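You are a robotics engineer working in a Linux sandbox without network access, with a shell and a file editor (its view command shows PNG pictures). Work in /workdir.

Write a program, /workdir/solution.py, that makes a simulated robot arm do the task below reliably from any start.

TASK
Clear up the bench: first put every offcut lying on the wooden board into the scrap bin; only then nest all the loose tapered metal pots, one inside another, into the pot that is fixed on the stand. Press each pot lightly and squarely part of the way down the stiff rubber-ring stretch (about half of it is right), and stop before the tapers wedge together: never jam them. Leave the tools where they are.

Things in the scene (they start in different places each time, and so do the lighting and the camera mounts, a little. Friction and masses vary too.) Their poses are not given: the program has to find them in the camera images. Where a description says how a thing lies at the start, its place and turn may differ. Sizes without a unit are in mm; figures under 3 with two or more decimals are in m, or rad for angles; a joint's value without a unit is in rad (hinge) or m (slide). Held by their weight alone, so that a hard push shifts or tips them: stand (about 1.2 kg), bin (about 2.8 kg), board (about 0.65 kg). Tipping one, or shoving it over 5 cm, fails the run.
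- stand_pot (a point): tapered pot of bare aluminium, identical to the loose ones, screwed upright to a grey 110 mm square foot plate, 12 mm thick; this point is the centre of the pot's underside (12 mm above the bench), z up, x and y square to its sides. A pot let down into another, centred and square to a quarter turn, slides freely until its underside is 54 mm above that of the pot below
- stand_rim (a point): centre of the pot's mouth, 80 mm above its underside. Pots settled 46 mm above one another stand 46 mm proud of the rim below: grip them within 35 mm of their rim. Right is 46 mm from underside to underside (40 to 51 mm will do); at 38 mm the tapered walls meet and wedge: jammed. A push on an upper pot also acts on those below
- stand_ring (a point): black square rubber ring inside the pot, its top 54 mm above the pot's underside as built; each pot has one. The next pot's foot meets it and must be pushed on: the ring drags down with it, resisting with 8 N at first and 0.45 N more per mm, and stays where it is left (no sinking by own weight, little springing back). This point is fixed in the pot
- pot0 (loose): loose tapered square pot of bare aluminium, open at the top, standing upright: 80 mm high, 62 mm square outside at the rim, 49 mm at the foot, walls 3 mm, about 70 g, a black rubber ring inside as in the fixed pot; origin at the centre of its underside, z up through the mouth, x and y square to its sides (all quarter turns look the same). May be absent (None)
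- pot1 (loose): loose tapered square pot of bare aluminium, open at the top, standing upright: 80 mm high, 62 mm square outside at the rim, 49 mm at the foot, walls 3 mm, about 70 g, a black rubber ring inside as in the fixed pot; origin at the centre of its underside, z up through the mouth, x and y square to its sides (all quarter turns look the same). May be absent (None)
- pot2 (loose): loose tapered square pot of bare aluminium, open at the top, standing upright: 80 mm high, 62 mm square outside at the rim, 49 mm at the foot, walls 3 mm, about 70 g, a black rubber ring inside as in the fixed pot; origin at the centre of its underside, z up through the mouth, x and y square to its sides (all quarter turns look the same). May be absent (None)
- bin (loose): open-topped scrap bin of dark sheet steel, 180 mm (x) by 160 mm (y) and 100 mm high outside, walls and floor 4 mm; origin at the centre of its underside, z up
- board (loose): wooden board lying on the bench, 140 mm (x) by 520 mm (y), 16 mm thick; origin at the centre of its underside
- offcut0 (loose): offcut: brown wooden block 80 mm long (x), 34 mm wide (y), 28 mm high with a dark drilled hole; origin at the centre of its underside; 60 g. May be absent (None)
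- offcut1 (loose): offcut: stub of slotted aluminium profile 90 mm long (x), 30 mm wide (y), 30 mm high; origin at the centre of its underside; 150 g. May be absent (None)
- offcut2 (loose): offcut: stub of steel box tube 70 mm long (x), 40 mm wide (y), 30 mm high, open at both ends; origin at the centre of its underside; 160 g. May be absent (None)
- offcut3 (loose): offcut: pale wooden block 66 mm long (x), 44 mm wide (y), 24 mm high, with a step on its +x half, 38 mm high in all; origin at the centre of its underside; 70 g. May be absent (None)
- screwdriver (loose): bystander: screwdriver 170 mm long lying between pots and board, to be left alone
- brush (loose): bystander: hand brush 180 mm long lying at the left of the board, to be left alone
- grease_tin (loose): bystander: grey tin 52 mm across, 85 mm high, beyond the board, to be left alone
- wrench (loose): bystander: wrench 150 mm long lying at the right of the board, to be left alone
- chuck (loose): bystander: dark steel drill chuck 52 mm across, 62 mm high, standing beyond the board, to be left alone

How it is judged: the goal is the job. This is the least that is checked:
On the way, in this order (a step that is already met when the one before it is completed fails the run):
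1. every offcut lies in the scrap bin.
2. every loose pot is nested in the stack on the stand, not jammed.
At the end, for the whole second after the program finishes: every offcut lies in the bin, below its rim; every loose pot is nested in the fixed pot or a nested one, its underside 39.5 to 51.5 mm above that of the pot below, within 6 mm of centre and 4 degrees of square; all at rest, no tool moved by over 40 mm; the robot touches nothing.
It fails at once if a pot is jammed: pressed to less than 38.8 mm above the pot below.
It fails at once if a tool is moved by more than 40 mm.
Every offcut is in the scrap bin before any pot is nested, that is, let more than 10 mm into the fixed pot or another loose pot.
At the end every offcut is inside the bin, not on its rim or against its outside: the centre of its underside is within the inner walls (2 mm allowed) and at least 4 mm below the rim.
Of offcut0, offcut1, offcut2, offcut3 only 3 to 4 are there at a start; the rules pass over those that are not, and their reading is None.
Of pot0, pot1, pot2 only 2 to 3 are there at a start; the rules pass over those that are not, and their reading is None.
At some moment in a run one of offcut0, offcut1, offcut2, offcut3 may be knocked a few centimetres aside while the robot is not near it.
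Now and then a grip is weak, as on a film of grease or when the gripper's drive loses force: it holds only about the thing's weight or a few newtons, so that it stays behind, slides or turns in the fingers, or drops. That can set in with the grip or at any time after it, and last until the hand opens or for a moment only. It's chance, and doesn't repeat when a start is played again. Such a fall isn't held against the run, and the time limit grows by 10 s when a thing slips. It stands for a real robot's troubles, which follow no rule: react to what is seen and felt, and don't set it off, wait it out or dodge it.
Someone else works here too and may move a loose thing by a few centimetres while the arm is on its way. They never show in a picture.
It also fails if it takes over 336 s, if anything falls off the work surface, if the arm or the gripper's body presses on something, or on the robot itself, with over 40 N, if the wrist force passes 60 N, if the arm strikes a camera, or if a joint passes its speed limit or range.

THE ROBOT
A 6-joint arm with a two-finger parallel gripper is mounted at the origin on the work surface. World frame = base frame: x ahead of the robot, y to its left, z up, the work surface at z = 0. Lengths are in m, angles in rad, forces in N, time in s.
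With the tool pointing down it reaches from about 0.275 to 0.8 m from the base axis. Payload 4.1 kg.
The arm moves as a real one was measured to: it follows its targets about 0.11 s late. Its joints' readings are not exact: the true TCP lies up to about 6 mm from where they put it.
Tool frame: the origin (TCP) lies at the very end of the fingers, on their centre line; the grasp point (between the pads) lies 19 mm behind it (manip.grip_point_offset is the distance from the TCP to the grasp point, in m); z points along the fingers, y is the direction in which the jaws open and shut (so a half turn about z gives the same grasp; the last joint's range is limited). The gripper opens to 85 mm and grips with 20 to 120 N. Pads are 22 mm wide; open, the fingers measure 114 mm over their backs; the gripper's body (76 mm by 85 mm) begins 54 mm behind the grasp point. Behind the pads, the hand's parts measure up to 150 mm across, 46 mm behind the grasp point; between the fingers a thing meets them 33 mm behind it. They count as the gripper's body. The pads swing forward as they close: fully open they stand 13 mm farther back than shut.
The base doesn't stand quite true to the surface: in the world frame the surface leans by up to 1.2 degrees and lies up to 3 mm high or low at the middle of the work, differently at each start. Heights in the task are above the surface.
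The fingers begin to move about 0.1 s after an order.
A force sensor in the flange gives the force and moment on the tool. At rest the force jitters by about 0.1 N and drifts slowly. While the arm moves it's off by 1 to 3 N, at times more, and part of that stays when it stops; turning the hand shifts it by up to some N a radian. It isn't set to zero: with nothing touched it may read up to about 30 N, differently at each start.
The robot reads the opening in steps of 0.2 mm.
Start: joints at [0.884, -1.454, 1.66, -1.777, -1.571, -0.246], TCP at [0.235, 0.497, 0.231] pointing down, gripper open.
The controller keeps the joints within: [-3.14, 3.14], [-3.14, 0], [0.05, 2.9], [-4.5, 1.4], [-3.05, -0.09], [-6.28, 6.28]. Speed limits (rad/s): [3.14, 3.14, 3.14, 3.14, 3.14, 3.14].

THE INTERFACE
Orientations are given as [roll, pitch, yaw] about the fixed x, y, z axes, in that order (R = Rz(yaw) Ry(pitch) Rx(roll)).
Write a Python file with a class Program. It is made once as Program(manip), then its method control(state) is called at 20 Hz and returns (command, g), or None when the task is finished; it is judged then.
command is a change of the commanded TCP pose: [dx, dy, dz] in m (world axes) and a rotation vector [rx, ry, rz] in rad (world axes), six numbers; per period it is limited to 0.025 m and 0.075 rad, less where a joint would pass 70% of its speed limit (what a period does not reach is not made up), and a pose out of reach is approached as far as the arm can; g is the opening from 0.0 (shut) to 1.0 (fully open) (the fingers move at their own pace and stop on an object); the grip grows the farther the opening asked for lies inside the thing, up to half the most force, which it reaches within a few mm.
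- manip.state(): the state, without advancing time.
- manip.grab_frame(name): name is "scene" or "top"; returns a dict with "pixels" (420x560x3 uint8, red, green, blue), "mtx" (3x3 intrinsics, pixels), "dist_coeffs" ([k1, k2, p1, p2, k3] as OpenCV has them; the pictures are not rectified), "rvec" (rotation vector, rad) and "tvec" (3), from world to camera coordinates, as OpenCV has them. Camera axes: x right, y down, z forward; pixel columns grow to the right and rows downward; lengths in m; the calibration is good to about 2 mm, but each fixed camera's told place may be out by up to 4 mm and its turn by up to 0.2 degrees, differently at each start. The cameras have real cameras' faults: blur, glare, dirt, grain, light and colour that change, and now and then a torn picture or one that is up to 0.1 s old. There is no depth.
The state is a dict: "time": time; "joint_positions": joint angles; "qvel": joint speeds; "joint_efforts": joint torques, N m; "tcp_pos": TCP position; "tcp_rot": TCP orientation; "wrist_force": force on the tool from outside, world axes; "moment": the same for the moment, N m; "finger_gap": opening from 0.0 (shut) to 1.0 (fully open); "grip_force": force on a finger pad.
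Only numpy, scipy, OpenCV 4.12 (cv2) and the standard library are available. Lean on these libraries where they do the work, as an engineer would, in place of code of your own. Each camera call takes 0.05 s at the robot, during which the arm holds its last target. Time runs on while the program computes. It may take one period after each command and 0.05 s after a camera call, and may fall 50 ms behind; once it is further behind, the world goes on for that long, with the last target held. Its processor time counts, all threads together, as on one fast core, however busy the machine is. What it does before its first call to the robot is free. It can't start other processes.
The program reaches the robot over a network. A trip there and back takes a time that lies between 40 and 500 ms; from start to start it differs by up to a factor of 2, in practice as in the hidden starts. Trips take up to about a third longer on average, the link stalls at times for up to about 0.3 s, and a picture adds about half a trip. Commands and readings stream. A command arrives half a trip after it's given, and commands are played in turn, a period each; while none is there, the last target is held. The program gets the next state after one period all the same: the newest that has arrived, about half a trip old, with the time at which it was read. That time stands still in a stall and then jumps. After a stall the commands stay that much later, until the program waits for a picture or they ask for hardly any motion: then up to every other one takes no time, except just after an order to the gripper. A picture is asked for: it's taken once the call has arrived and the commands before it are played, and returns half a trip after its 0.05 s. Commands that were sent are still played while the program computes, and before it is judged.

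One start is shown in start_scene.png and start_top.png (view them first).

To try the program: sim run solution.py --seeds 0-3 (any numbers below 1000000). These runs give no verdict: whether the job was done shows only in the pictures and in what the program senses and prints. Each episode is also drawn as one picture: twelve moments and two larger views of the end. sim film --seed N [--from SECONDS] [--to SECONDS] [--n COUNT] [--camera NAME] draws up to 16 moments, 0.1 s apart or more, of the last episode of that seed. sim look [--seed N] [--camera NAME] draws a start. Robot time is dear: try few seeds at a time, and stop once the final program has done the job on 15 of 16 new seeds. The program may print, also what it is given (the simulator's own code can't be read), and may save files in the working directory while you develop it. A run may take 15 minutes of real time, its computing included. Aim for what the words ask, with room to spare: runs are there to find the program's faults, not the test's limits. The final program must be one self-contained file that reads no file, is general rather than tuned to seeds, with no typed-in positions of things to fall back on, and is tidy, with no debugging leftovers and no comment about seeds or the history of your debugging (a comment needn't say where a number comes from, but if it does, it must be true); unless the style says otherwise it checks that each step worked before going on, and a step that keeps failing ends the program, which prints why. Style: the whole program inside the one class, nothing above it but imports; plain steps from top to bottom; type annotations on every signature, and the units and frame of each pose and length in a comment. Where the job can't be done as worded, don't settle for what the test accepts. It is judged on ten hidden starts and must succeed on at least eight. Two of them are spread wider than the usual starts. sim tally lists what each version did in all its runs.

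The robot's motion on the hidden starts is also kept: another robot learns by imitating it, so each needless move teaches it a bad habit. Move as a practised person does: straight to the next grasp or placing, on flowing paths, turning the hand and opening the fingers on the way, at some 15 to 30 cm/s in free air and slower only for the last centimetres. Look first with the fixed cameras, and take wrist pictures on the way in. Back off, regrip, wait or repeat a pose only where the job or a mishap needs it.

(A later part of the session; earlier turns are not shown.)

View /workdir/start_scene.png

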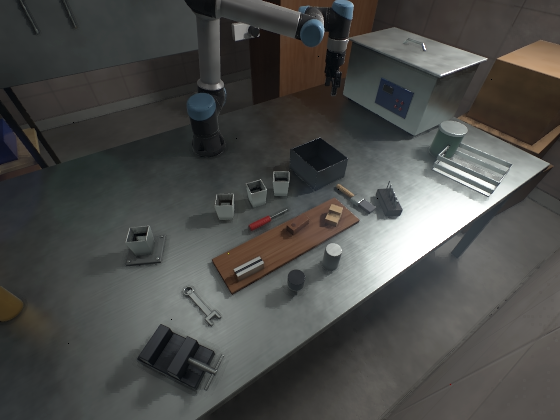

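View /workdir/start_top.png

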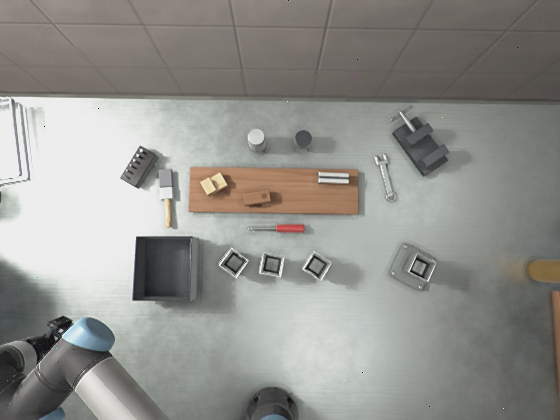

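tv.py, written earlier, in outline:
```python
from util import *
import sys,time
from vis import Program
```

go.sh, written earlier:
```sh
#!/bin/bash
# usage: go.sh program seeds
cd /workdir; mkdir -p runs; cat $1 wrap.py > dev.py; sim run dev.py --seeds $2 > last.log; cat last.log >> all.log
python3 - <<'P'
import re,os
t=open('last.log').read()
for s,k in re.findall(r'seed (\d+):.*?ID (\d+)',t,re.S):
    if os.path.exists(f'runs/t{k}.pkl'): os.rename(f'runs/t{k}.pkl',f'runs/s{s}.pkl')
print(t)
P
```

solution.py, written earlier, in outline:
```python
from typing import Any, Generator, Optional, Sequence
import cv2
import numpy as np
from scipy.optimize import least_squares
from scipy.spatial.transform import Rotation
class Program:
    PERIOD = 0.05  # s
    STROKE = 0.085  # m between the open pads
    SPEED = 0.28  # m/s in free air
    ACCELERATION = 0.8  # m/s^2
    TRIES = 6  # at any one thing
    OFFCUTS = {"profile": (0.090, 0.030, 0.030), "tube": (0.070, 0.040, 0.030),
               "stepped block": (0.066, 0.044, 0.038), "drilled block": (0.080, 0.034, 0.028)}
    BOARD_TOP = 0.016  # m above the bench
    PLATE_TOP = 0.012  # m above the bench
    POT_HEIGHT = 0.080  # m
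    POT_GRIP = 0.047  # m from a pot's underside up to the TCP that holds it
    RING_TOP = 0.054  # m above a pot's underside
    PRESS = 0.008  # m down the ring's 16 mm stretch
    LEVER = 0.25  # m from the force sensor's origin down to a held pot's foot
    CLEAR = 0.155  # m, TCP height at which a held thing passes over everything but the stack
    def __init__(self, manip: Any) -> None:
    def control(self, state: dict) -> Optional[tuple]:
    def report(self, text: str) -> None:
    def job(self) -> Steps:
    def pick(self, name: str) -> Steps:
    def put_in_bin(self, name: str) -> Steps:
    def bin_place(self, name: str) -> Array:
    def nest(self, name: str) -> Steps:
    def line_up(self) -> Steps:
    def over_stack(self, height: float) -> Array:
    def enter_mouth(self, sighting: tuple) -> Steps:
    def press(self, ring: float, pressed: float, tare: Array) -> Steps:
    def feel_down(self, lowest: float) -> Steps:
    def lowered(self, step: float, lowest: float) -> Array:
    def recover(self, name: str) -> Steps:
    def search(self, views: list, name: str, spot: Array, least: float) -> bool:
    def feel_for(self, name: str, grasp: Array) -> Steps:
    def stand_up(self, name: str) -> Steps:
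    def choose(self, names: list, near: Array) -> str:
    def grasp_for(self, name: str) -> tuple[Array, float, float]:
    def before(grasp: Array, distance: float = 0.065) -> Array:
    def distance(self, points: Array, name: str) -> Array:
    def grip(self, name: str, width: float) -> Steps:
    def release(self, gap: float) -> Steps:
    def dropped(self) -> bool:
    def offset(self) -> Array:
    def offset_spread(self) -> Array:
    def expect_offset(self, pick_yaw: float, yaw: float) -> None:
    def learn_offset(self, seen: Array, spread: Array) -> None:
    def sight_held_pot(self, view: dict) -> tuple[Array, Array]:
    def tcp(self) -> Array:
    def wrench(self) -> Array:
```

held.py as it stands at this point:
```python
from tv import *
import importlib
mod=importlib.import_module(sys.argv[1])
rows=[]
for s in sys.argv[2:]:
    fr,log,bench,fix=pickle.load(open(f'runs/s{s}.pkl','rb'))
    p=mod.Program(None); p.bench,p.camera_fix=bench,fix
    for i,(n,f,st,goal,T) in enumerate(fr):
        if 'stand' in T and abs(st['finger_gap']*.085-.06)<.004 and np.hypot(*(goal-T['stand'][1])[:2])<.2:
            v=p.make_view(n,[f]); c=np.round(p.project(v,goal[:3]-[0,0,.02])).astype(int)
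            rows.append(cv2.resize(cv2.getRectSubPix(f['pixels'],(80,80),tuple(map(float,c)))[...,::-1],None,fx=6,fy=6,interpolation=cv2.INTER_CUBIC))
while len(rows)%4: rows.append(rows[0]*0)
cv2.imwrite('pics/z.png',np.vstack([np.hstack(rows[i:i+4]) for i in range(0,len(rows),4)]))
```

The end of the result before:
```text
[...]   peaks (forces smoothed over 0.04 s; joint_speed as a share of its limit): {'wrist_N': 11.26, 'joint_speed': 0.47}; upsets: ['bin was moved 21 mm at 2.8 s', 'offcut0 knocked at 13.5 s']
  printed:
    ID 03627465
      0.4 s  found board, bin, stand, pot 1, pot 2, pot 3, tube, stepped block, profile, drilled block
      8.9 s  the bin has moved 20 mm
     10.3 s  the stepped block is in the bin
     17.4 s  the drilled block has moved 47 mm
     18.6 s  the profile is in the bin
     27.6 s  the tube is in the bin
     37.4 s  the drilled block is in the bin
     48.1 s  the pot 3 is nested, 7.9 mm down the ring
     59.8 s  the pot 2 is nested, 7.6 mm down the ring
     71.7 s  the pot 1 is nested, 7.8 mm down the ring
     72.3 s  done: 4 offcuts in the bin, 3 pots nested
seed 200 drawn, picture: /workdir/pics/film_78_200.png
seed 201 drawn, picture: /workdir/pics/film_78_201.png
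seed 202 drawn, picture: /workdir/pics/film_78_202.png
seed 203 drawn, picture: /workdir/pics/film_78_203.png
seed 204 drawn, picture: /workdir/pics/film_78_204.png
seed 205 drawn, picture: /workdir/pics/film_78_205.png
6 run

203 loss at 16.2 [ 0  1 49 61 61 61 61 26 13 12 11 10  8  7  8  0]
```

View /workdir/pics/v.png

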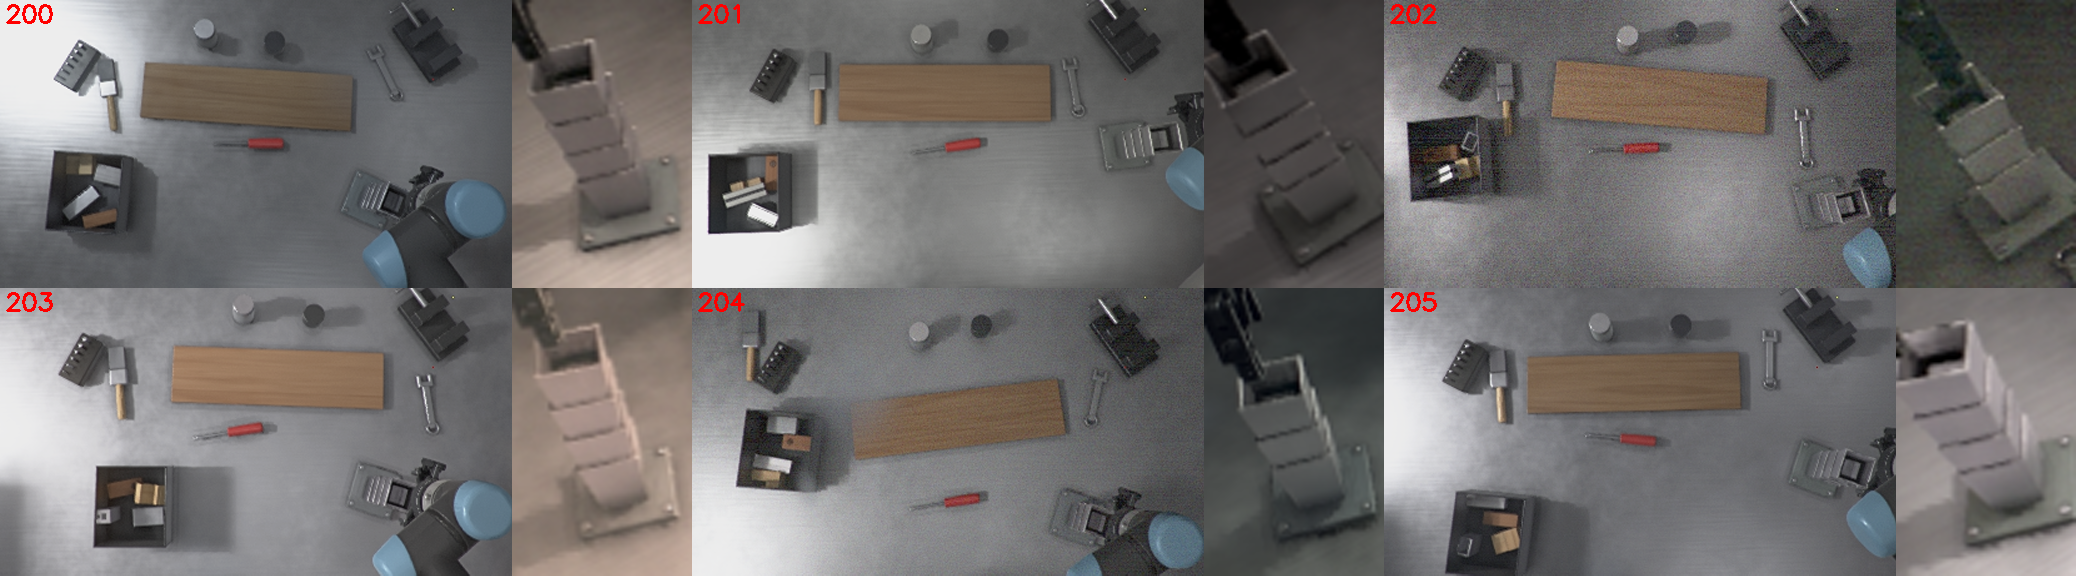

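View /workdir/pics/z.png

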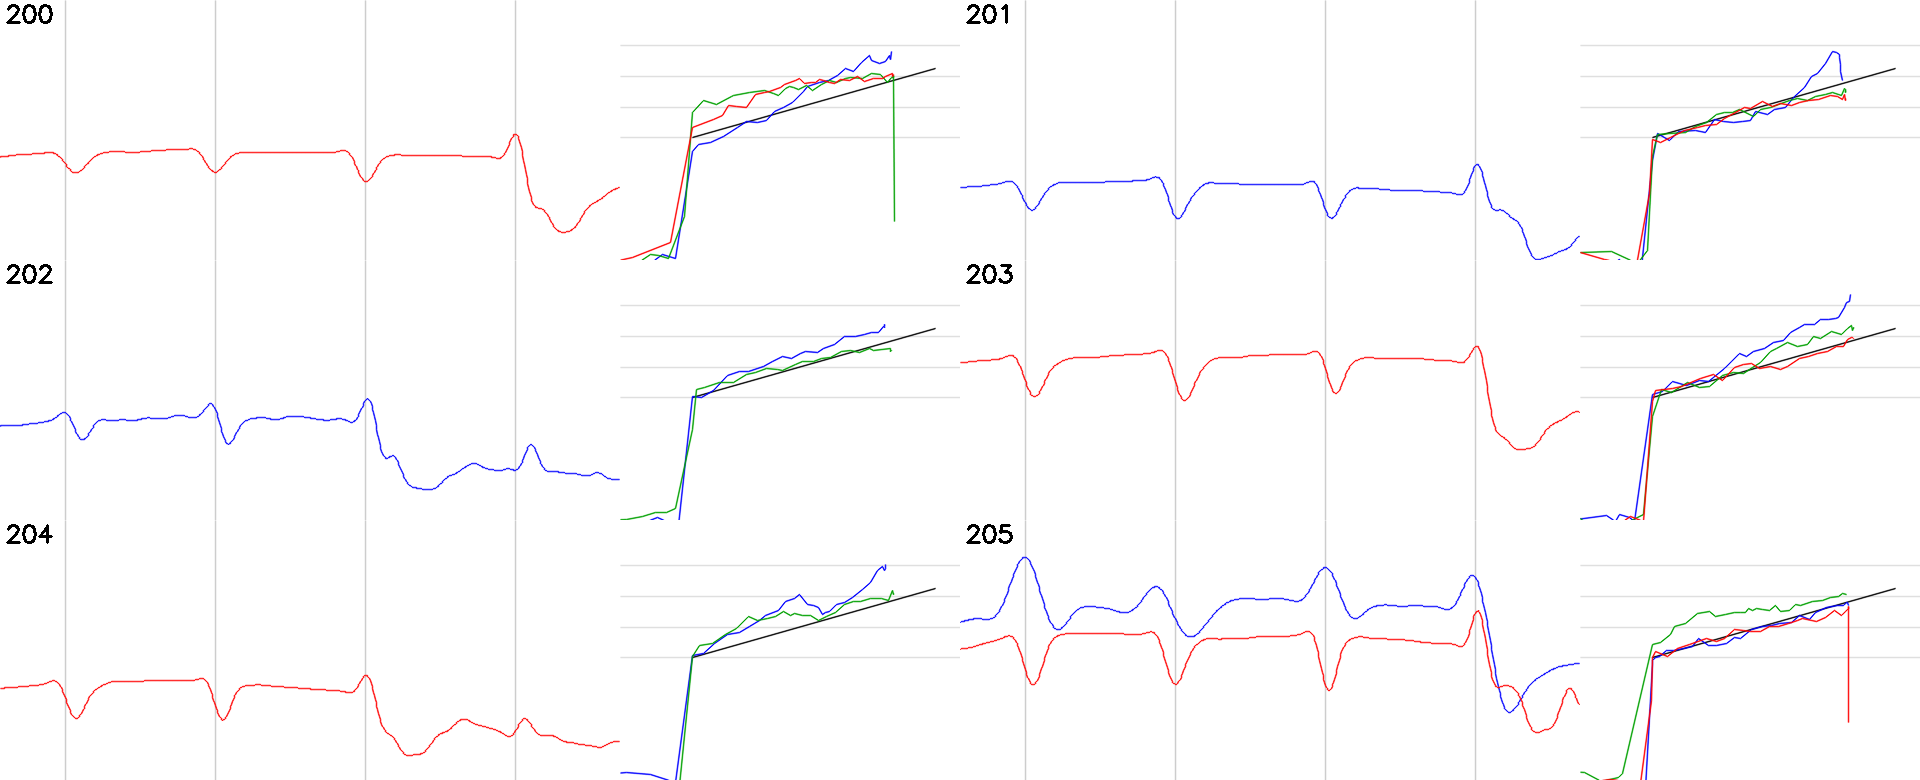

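```bash
cd /workdir && export OMP_NUM_THREADS=1 OPENBLAS_NUM_THREADS=1; ./go.sh solution.py 206-213 | grep -v "KF\|track\|press"; S=$(for s in $(seq 206 213); do [ -f runs/s$s.pkl ] && echo $s; done); python3 ver.py $S >/dev/null; cp pics/z.png pics/v.png; python3 pl.py $S
```

View /workdir/pics/v.png

View /workdir/pics/z.png

```text
seed 206: ran (18.5 s, 3.29 s of it while the program computed)
  peaks (forces smoothed over 0.04 s; joint_speed as a share of its limit): {'wrist_N': 1.42, 'joint_speed': 0.38}
  printed:
    ID 08079816
      0.3 s  found board, bin, stand, pot 1, pot 2, tube, profile, stepped block
      4.3 s  the stepped block has moved 53 mm
      7.8 s  the fingers missed the stepped block
      8.1 s  looking for the stepped block
    Stopped: the stepped block cannot be found
seed 207: ran (61.13 s, 2.48 s of it while the program computed)
  peaks (forces smoothed over 0.04 s; joint_speed as a share of its limit): {'wrist_N': 11.78, 'joint_speed': 0.47}; upsets: ['bin was moved 16 mm at 2.4 s', 'offcut2 knocked at 46.1 s']
  printed:
    ID 00406801
      0.4 s  found board, bin, stand, pot 1, pot 2, tube, profile, stepped block, drilled block
      8.9 s  the bin has moved 16 mm
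     10.3 s  the profile is in the bin
     17.8 s  the stepped block is in the bin
     26.0 s  the drilled block is in the bin
     35.6 s  the tube is in the bin
     46.8 s  the pot 2 is nested, 7.9 mm down the ring
     58.7 s  the pot 1 is nested, 7.7 mm down the ring
     59.2 s  done: 4 offcuts in the bin, 2 pots nested
seed 208: ran (72.53 s, 2.69 s of it while the program computed)
  peaks (forces smoothed over 0.04 s; joint_speed as a share of its limit): {'wrist_N': 11.24, 'joint_speed': 0.47}; upsets: ['offcut0 knocked at 31.3 s']
  printed:
    ID 05232375
      0.4 s  found board, bin, stand, pot 1, pot 2, pot 3, tube, stepped block, profile, drilled block
      9.8 s  the profile is in the bin
     18.5 s  the tube is in the bin
     27.0 s  the drilled block is in the bin
     36.6 s  the stepped block is in the bin
     47.5 s  the pot 3 is nested, 7.7 mm down the ring
     57.9 s  the pot 2 is nested, 7.7 mm down the ring
     70.1 s  the pot 1 is nested, 7.7 mm down the ring
     70.7 s  done: 4 offcuts in the bin, 3 pots nested
seed 209: ran (60.12 s, 2.87 s of it while the program computed)
  peaks (forces smoothed over 0.04 s; joint_speed as a share of its limit): {'wrist_N': 10.68, 'joint_speed': 0.44}
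  printed:
    ID 03589816
      0.3 s  found board, bin, stand, pot 1, pot 2, tube, profile, stepped block, drilled block
      9.8 s  the stepped block is in the bin
     18.1 s  the tube is in the bin
     26.6 s  the profile is in the bin
     36.4 s  the drilled block is in the bin
     47.1 s  the pot 1 is nested, 7.8 mm down the ring
     57.8 s  the pot 2 is nested, 7.8 mm down the ring
     58.4 s  done: 4 offcuts in the bin, 2 pots nested
seed 210: ran (79.85 s, 3.86 s of it while the program computed)
  peaks (forces smoothed over 0.04 s; joint_speed as a share of its limit): {'wrist_N': 18.79, 'joint_speed': 0.52}; upsets: ['bin was moved 23 mm at 9.0 s', 'offcut1 knocked at 42.4 s']
  printed:
    ID 03736089
      0.4 s  found board, bin, stand, pot 1, pot 2, tube, profile, stepped block, drilled block
      9.7 s  the bin has moved 23 mm
     11.2 s  the drilled block is in the bin
     13.5 s  the stepped block has moved 43 mm
     20.4 s  the fingers missed the stepped block
     20.7 s  looking for the stepped block
     24.5 s  found it: stepped block at x 0.631, y -0.128, z 0.017
     33.5 s  the tube is in the bin
     43.4 s  the profile has moved 68 mm
     44.5 s  the stepped block is in the bin
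     52.9 s  the profile is in the bin
     61.2 s  the foot touched the rim: shifting it
     65.6 s  the pot 2 is nested, 7.8 mm down the ring
     77.1 s  the pot 1 is nested, 7.8 mm down the ring
     77.7 s  done: 4 offcuts in the bin, 2 pots nested
seed 211: ran (60.11 s, 2.54 s of it while the program computed)
  peaks (forces smoothed over 0.04 s; joint_speed as a share of its limit): {'wrist_N': 12.56, 'joint_speed': 0.4}; upsets: ['bin was moved 22 mm at 2.9 s', 'offcut3 knocked at 28.1 s']
  printed:
    ID 02919827
      0.3 s  found board, bin, stand, pot 1, pot 2, stepped block, profile, tube, drilled block
      8.7 s  the bin has moved 22 mm
     10.2 s  the tube is in the bin
     18.2 s  the stepped block is in the bin
     26.9 s  the drilled block is in the bin
     36.4 s  the profile is in the bin
     46.9 s  the pot 2 is nested, 7.6 mm down the ring
     57.7 s  the pot 1 is nested, 7.9 mm down the ring
     58.3 s  done: 4 offcuts in the bin, 2 pots nested
seed 212: ran (59.2 s, 2.63 s of it while the program computed)
  peaks (forces smoothed over 0.04 s; joint_speed as a share of its limit): {'wrist_N': 13.35, 'joint_speed': 0.33}
  printed:
    ID 05637652
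      0.3 s  found board, bin, stand, pot 1, pot 2, stepped block, tube, profile, drilled block
     10.4 s  the tube is in the bin
     17.3 s  the drilled block is in the bin
     25.0 s  the stepped block is in the bin
     33.6 s  the profile is in the bin
     44.5 s  the pot 1 is nested, 7.8 mm down the ring
     56.9 s  the pot 2 is nested, 7.7 mm down the ring
     57.5 s  done: 4 offcuts in the bin, 2 pots nested
seed 213: ran (55.21 s, 2.58 s of it while the program computed)
  peaks (forces smoothed over 0.04 s; joint_speed as a share of its limit): {'wrist_N': 12.82, 'joint_speed': 0.27}
  printed:
    ID 04529904
      0.6 s  found board, bin, stand, pot 1, pot 2, tube, profile, drilled block
     11.2 s  the drilled block is in the bin
     19.1 s  the tube is in the bin
     28.8 s  the profile is in the bin
     40.0 s  the pot 1 is nested, 7.6 mm down the ring
     52.7 s  the pot 2 is nested, 7.7 mm down the ring
     53.3 s  done: 3 offcuts in the bin, 2 pots nested
seed 206 drawn, picture: /workdir/pics/film_86_206.png
seed 207 drawn, picture: /workdir/pics/film_86_207.png
seed 208 drawn, picture: /workdir/pics/film_86_208.png
seed 209 drawn, picture: /workdir/pics/film_86_209.png
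seed 210 drawn, picture: /workdir/pics/film_86_210.png
seed 211 drawn, picture: /workdir/pics/film_86_211.png
seed 212 drawn, picture: /workdir/pics/film_86_212.png
seed 213 drawn, picture: /workdir/pics/film_86_213.png
8 run

Traceback (most recent call last):
  File "/workdir/pl.py", line 26, in <module>
    sg=sg[:np.argmin(Z[sg,2])+1]; zz=Z[sg,2]; m=(zz>zz[-1]+.018)&(zz<zz[-1]+.032)
           ~~~~~~~~~^^^^^^^^^
ValueError: attempt to get argmin of an empty sequence
```

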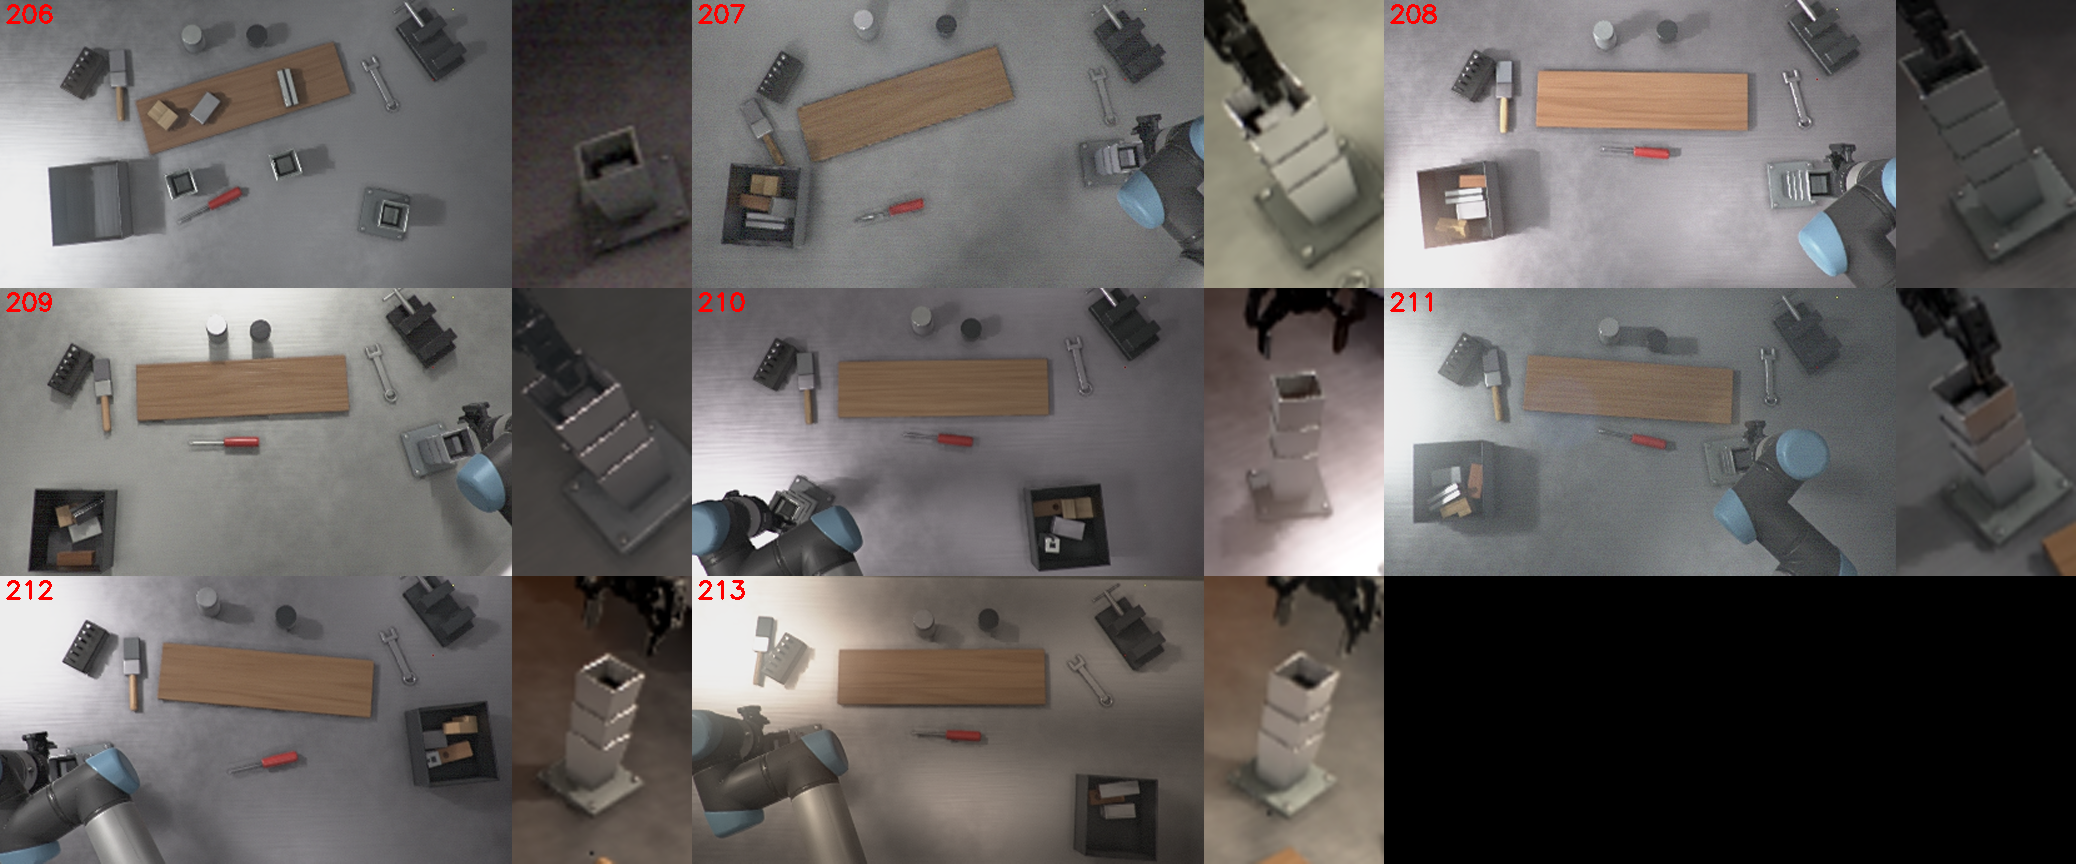

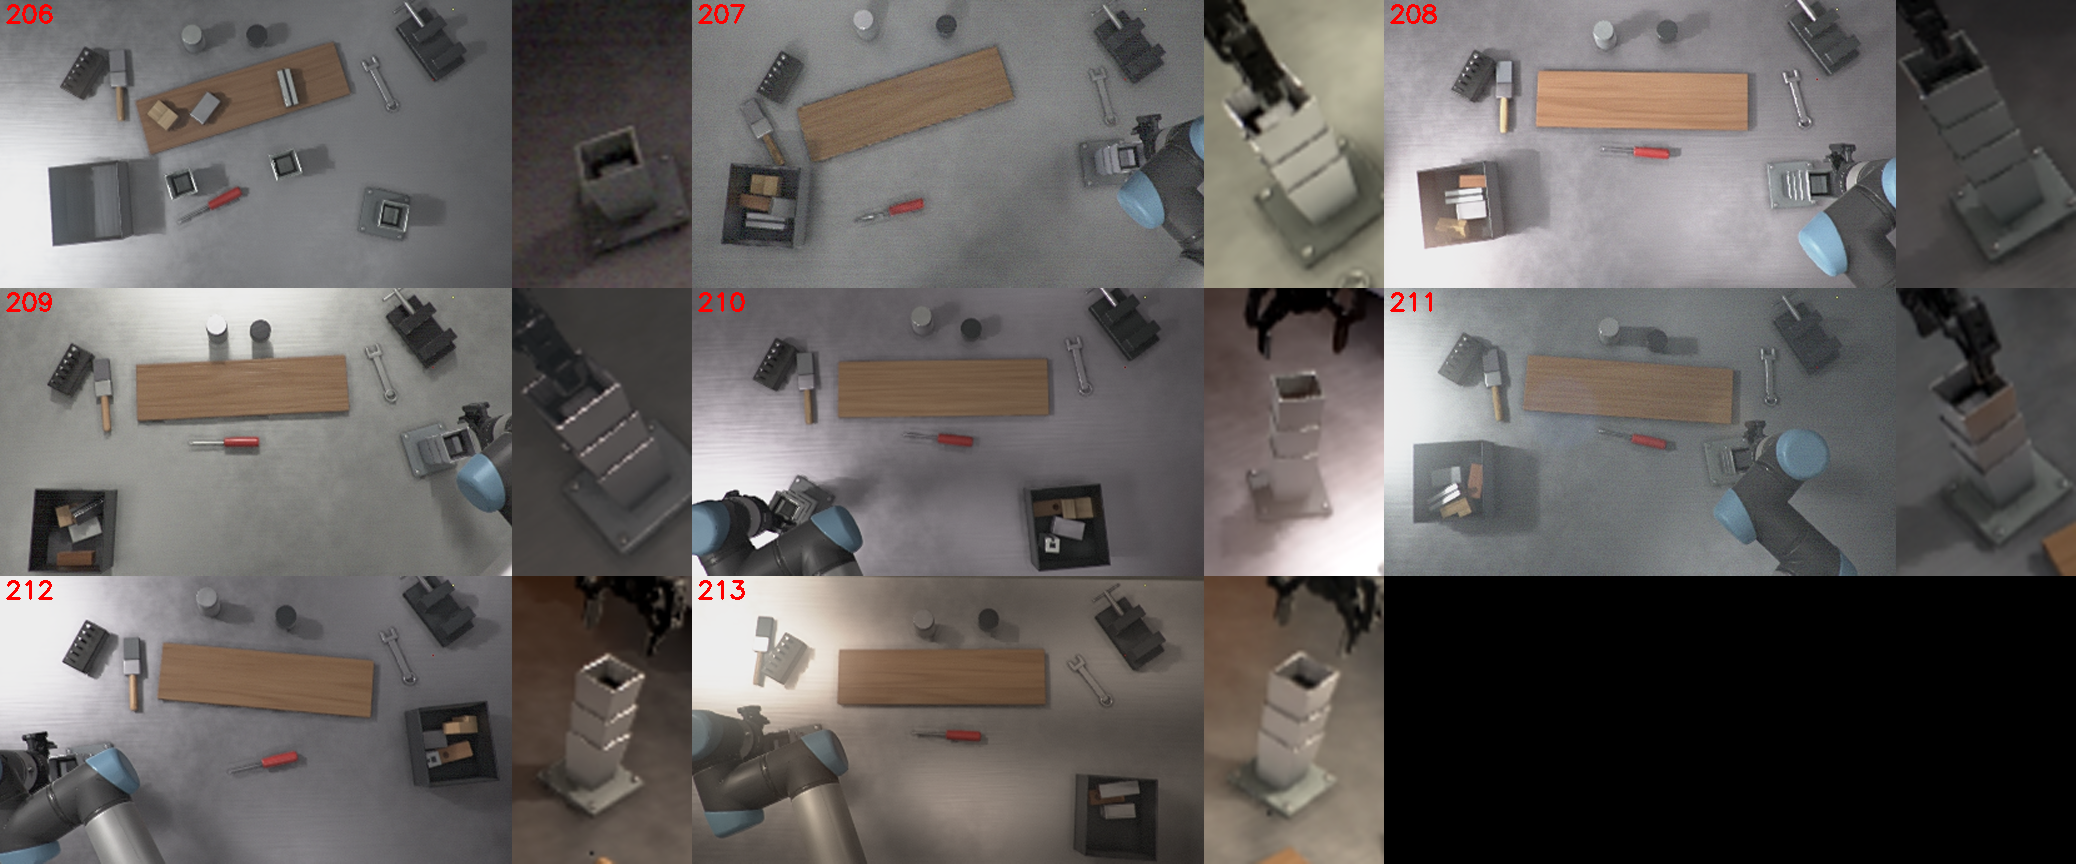

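```bash
cd /workdir && export OMP_NUM_THREADS=1 OPENBLAS_NUM_THREADS=1; cat > fj.py <<'P'
import pickle,numpy as np,cv2
from solution import Program
from tv import draw
ims=[]
for s,t in((206,4.3),(210,13.5),(210,43.4),(201,12.9)):
    fr=pickle.load(open(f'runs/s{s}.pkl','rb'))[0]
    class M:
        def state(_): return fr[0][2]
        def grab_frame(_,c): return [f for f in fr if f[0]==c][0][1]
    p=Program(M()); p.state=fr[0][2]; p.report=lambda t:None; p.survey()
    c,f,st,goal,th=min([x for x in fr if x[0]=='scene'],key=lambda x:abs(x[2]['time']-t))
    n={43.4:'profile',12.9:'tube'}.get(t,'stepped block')
    p.things=dict(th);p.state=st;p.goal=goal; v=[p.make_view(c,[f])]; k,old=th[n]; B=p.blockers(n); r=[.003,.003,0,.04]
    print(s,t,old.round(3),'now %.2f'%p.fit(v,k,old,r,B)[1],'first %.2f'%p.fit(p.first_views[1:],k,old,r,B)[1],'first unblocked %.2f'%p.fit(p.first_views[1:],k,old,r)[1],'len',p.edge_profiles(v[0],k,old,B,np.array(r))[2].sum().round(),p.edge_profiles(v[0],k,old,None,np.array(r))[2].sum().round())
    C=p.find(v,k,old[2],old[:2],(.075,.075),5,B)
    for q,sc in C[:3]: print('    ',q.round(3),'%.2f'%sc,'first %.2f'%p.fit(p.first_views[1:],k,q,r,B,rounds=1)[1])
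    u=p.project(v[0],old[:3]).astype(int); box=(u[0]-45,u[1]-50,u[0]+45,u[1]+30)
    ims.append(np.vstack([draw(p,p.first_views[1],[],box,5),draw(p,v[0],[],box,5),draw(p,v[0],[(k,old),(k,C[0][0])],box,5)]))
cv2.imwrite('pics/z.png',np.hstack(ims))
P
python3 fj.py
```

View /workdir/pics/z.png

```text
206 4.3 [0.611 0.213 0.016 4.023] now 0.43 first 0.63 first unblocked 0.57 len 102.0 120.0
     [0.61  0.271 0.016 5.356] 0.66 first 0.57
     [0.613 0.256 0.016 4.061] 0.54 first 0.56
     [0.614 0.254 0.016 0.899] 0.53 first 0.44
210 13.5 [ 0.659 -0.15   0.016  2.438] now 0.74 first 0.77 first unblocked 0.77 len 154.0 154.0
     [ 0.626 -0.122  0.016  2.399] 0.95 first 0.94
     [ 0.631 -0.126  0.016  5.568] 0.85 first 0.84
     [ 0.649 -0.142  0.016  2.466] 0.72 first 0.77
210 43.4 [ 0.64  -0.041  0.016  0.356] now 0.09 first 1.06 first unblocked 1.06 len 169.0 169.0
     [0.647 0.027 0.016 0.356] 1.07 first 0.13
     [0.665 0.002 0.016 0.346] 0.45 first 0.23
     [ 0.614 -0.044  0.016  1.514] 0.32 first 0.13
201 12.9 [0.671 0.041 0.016 2.638] now 0.04 first 1.21 first unblocked 1.21 len 100.0 100.0
     [0.691 0.003 0.016 2.605] 1.25 first 0.20
     [0.691 0.022 0.016 1.074] 0.71 first 0.23
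     [0.71  0.011 0.016 1.034] 0.59 first 0.37
```

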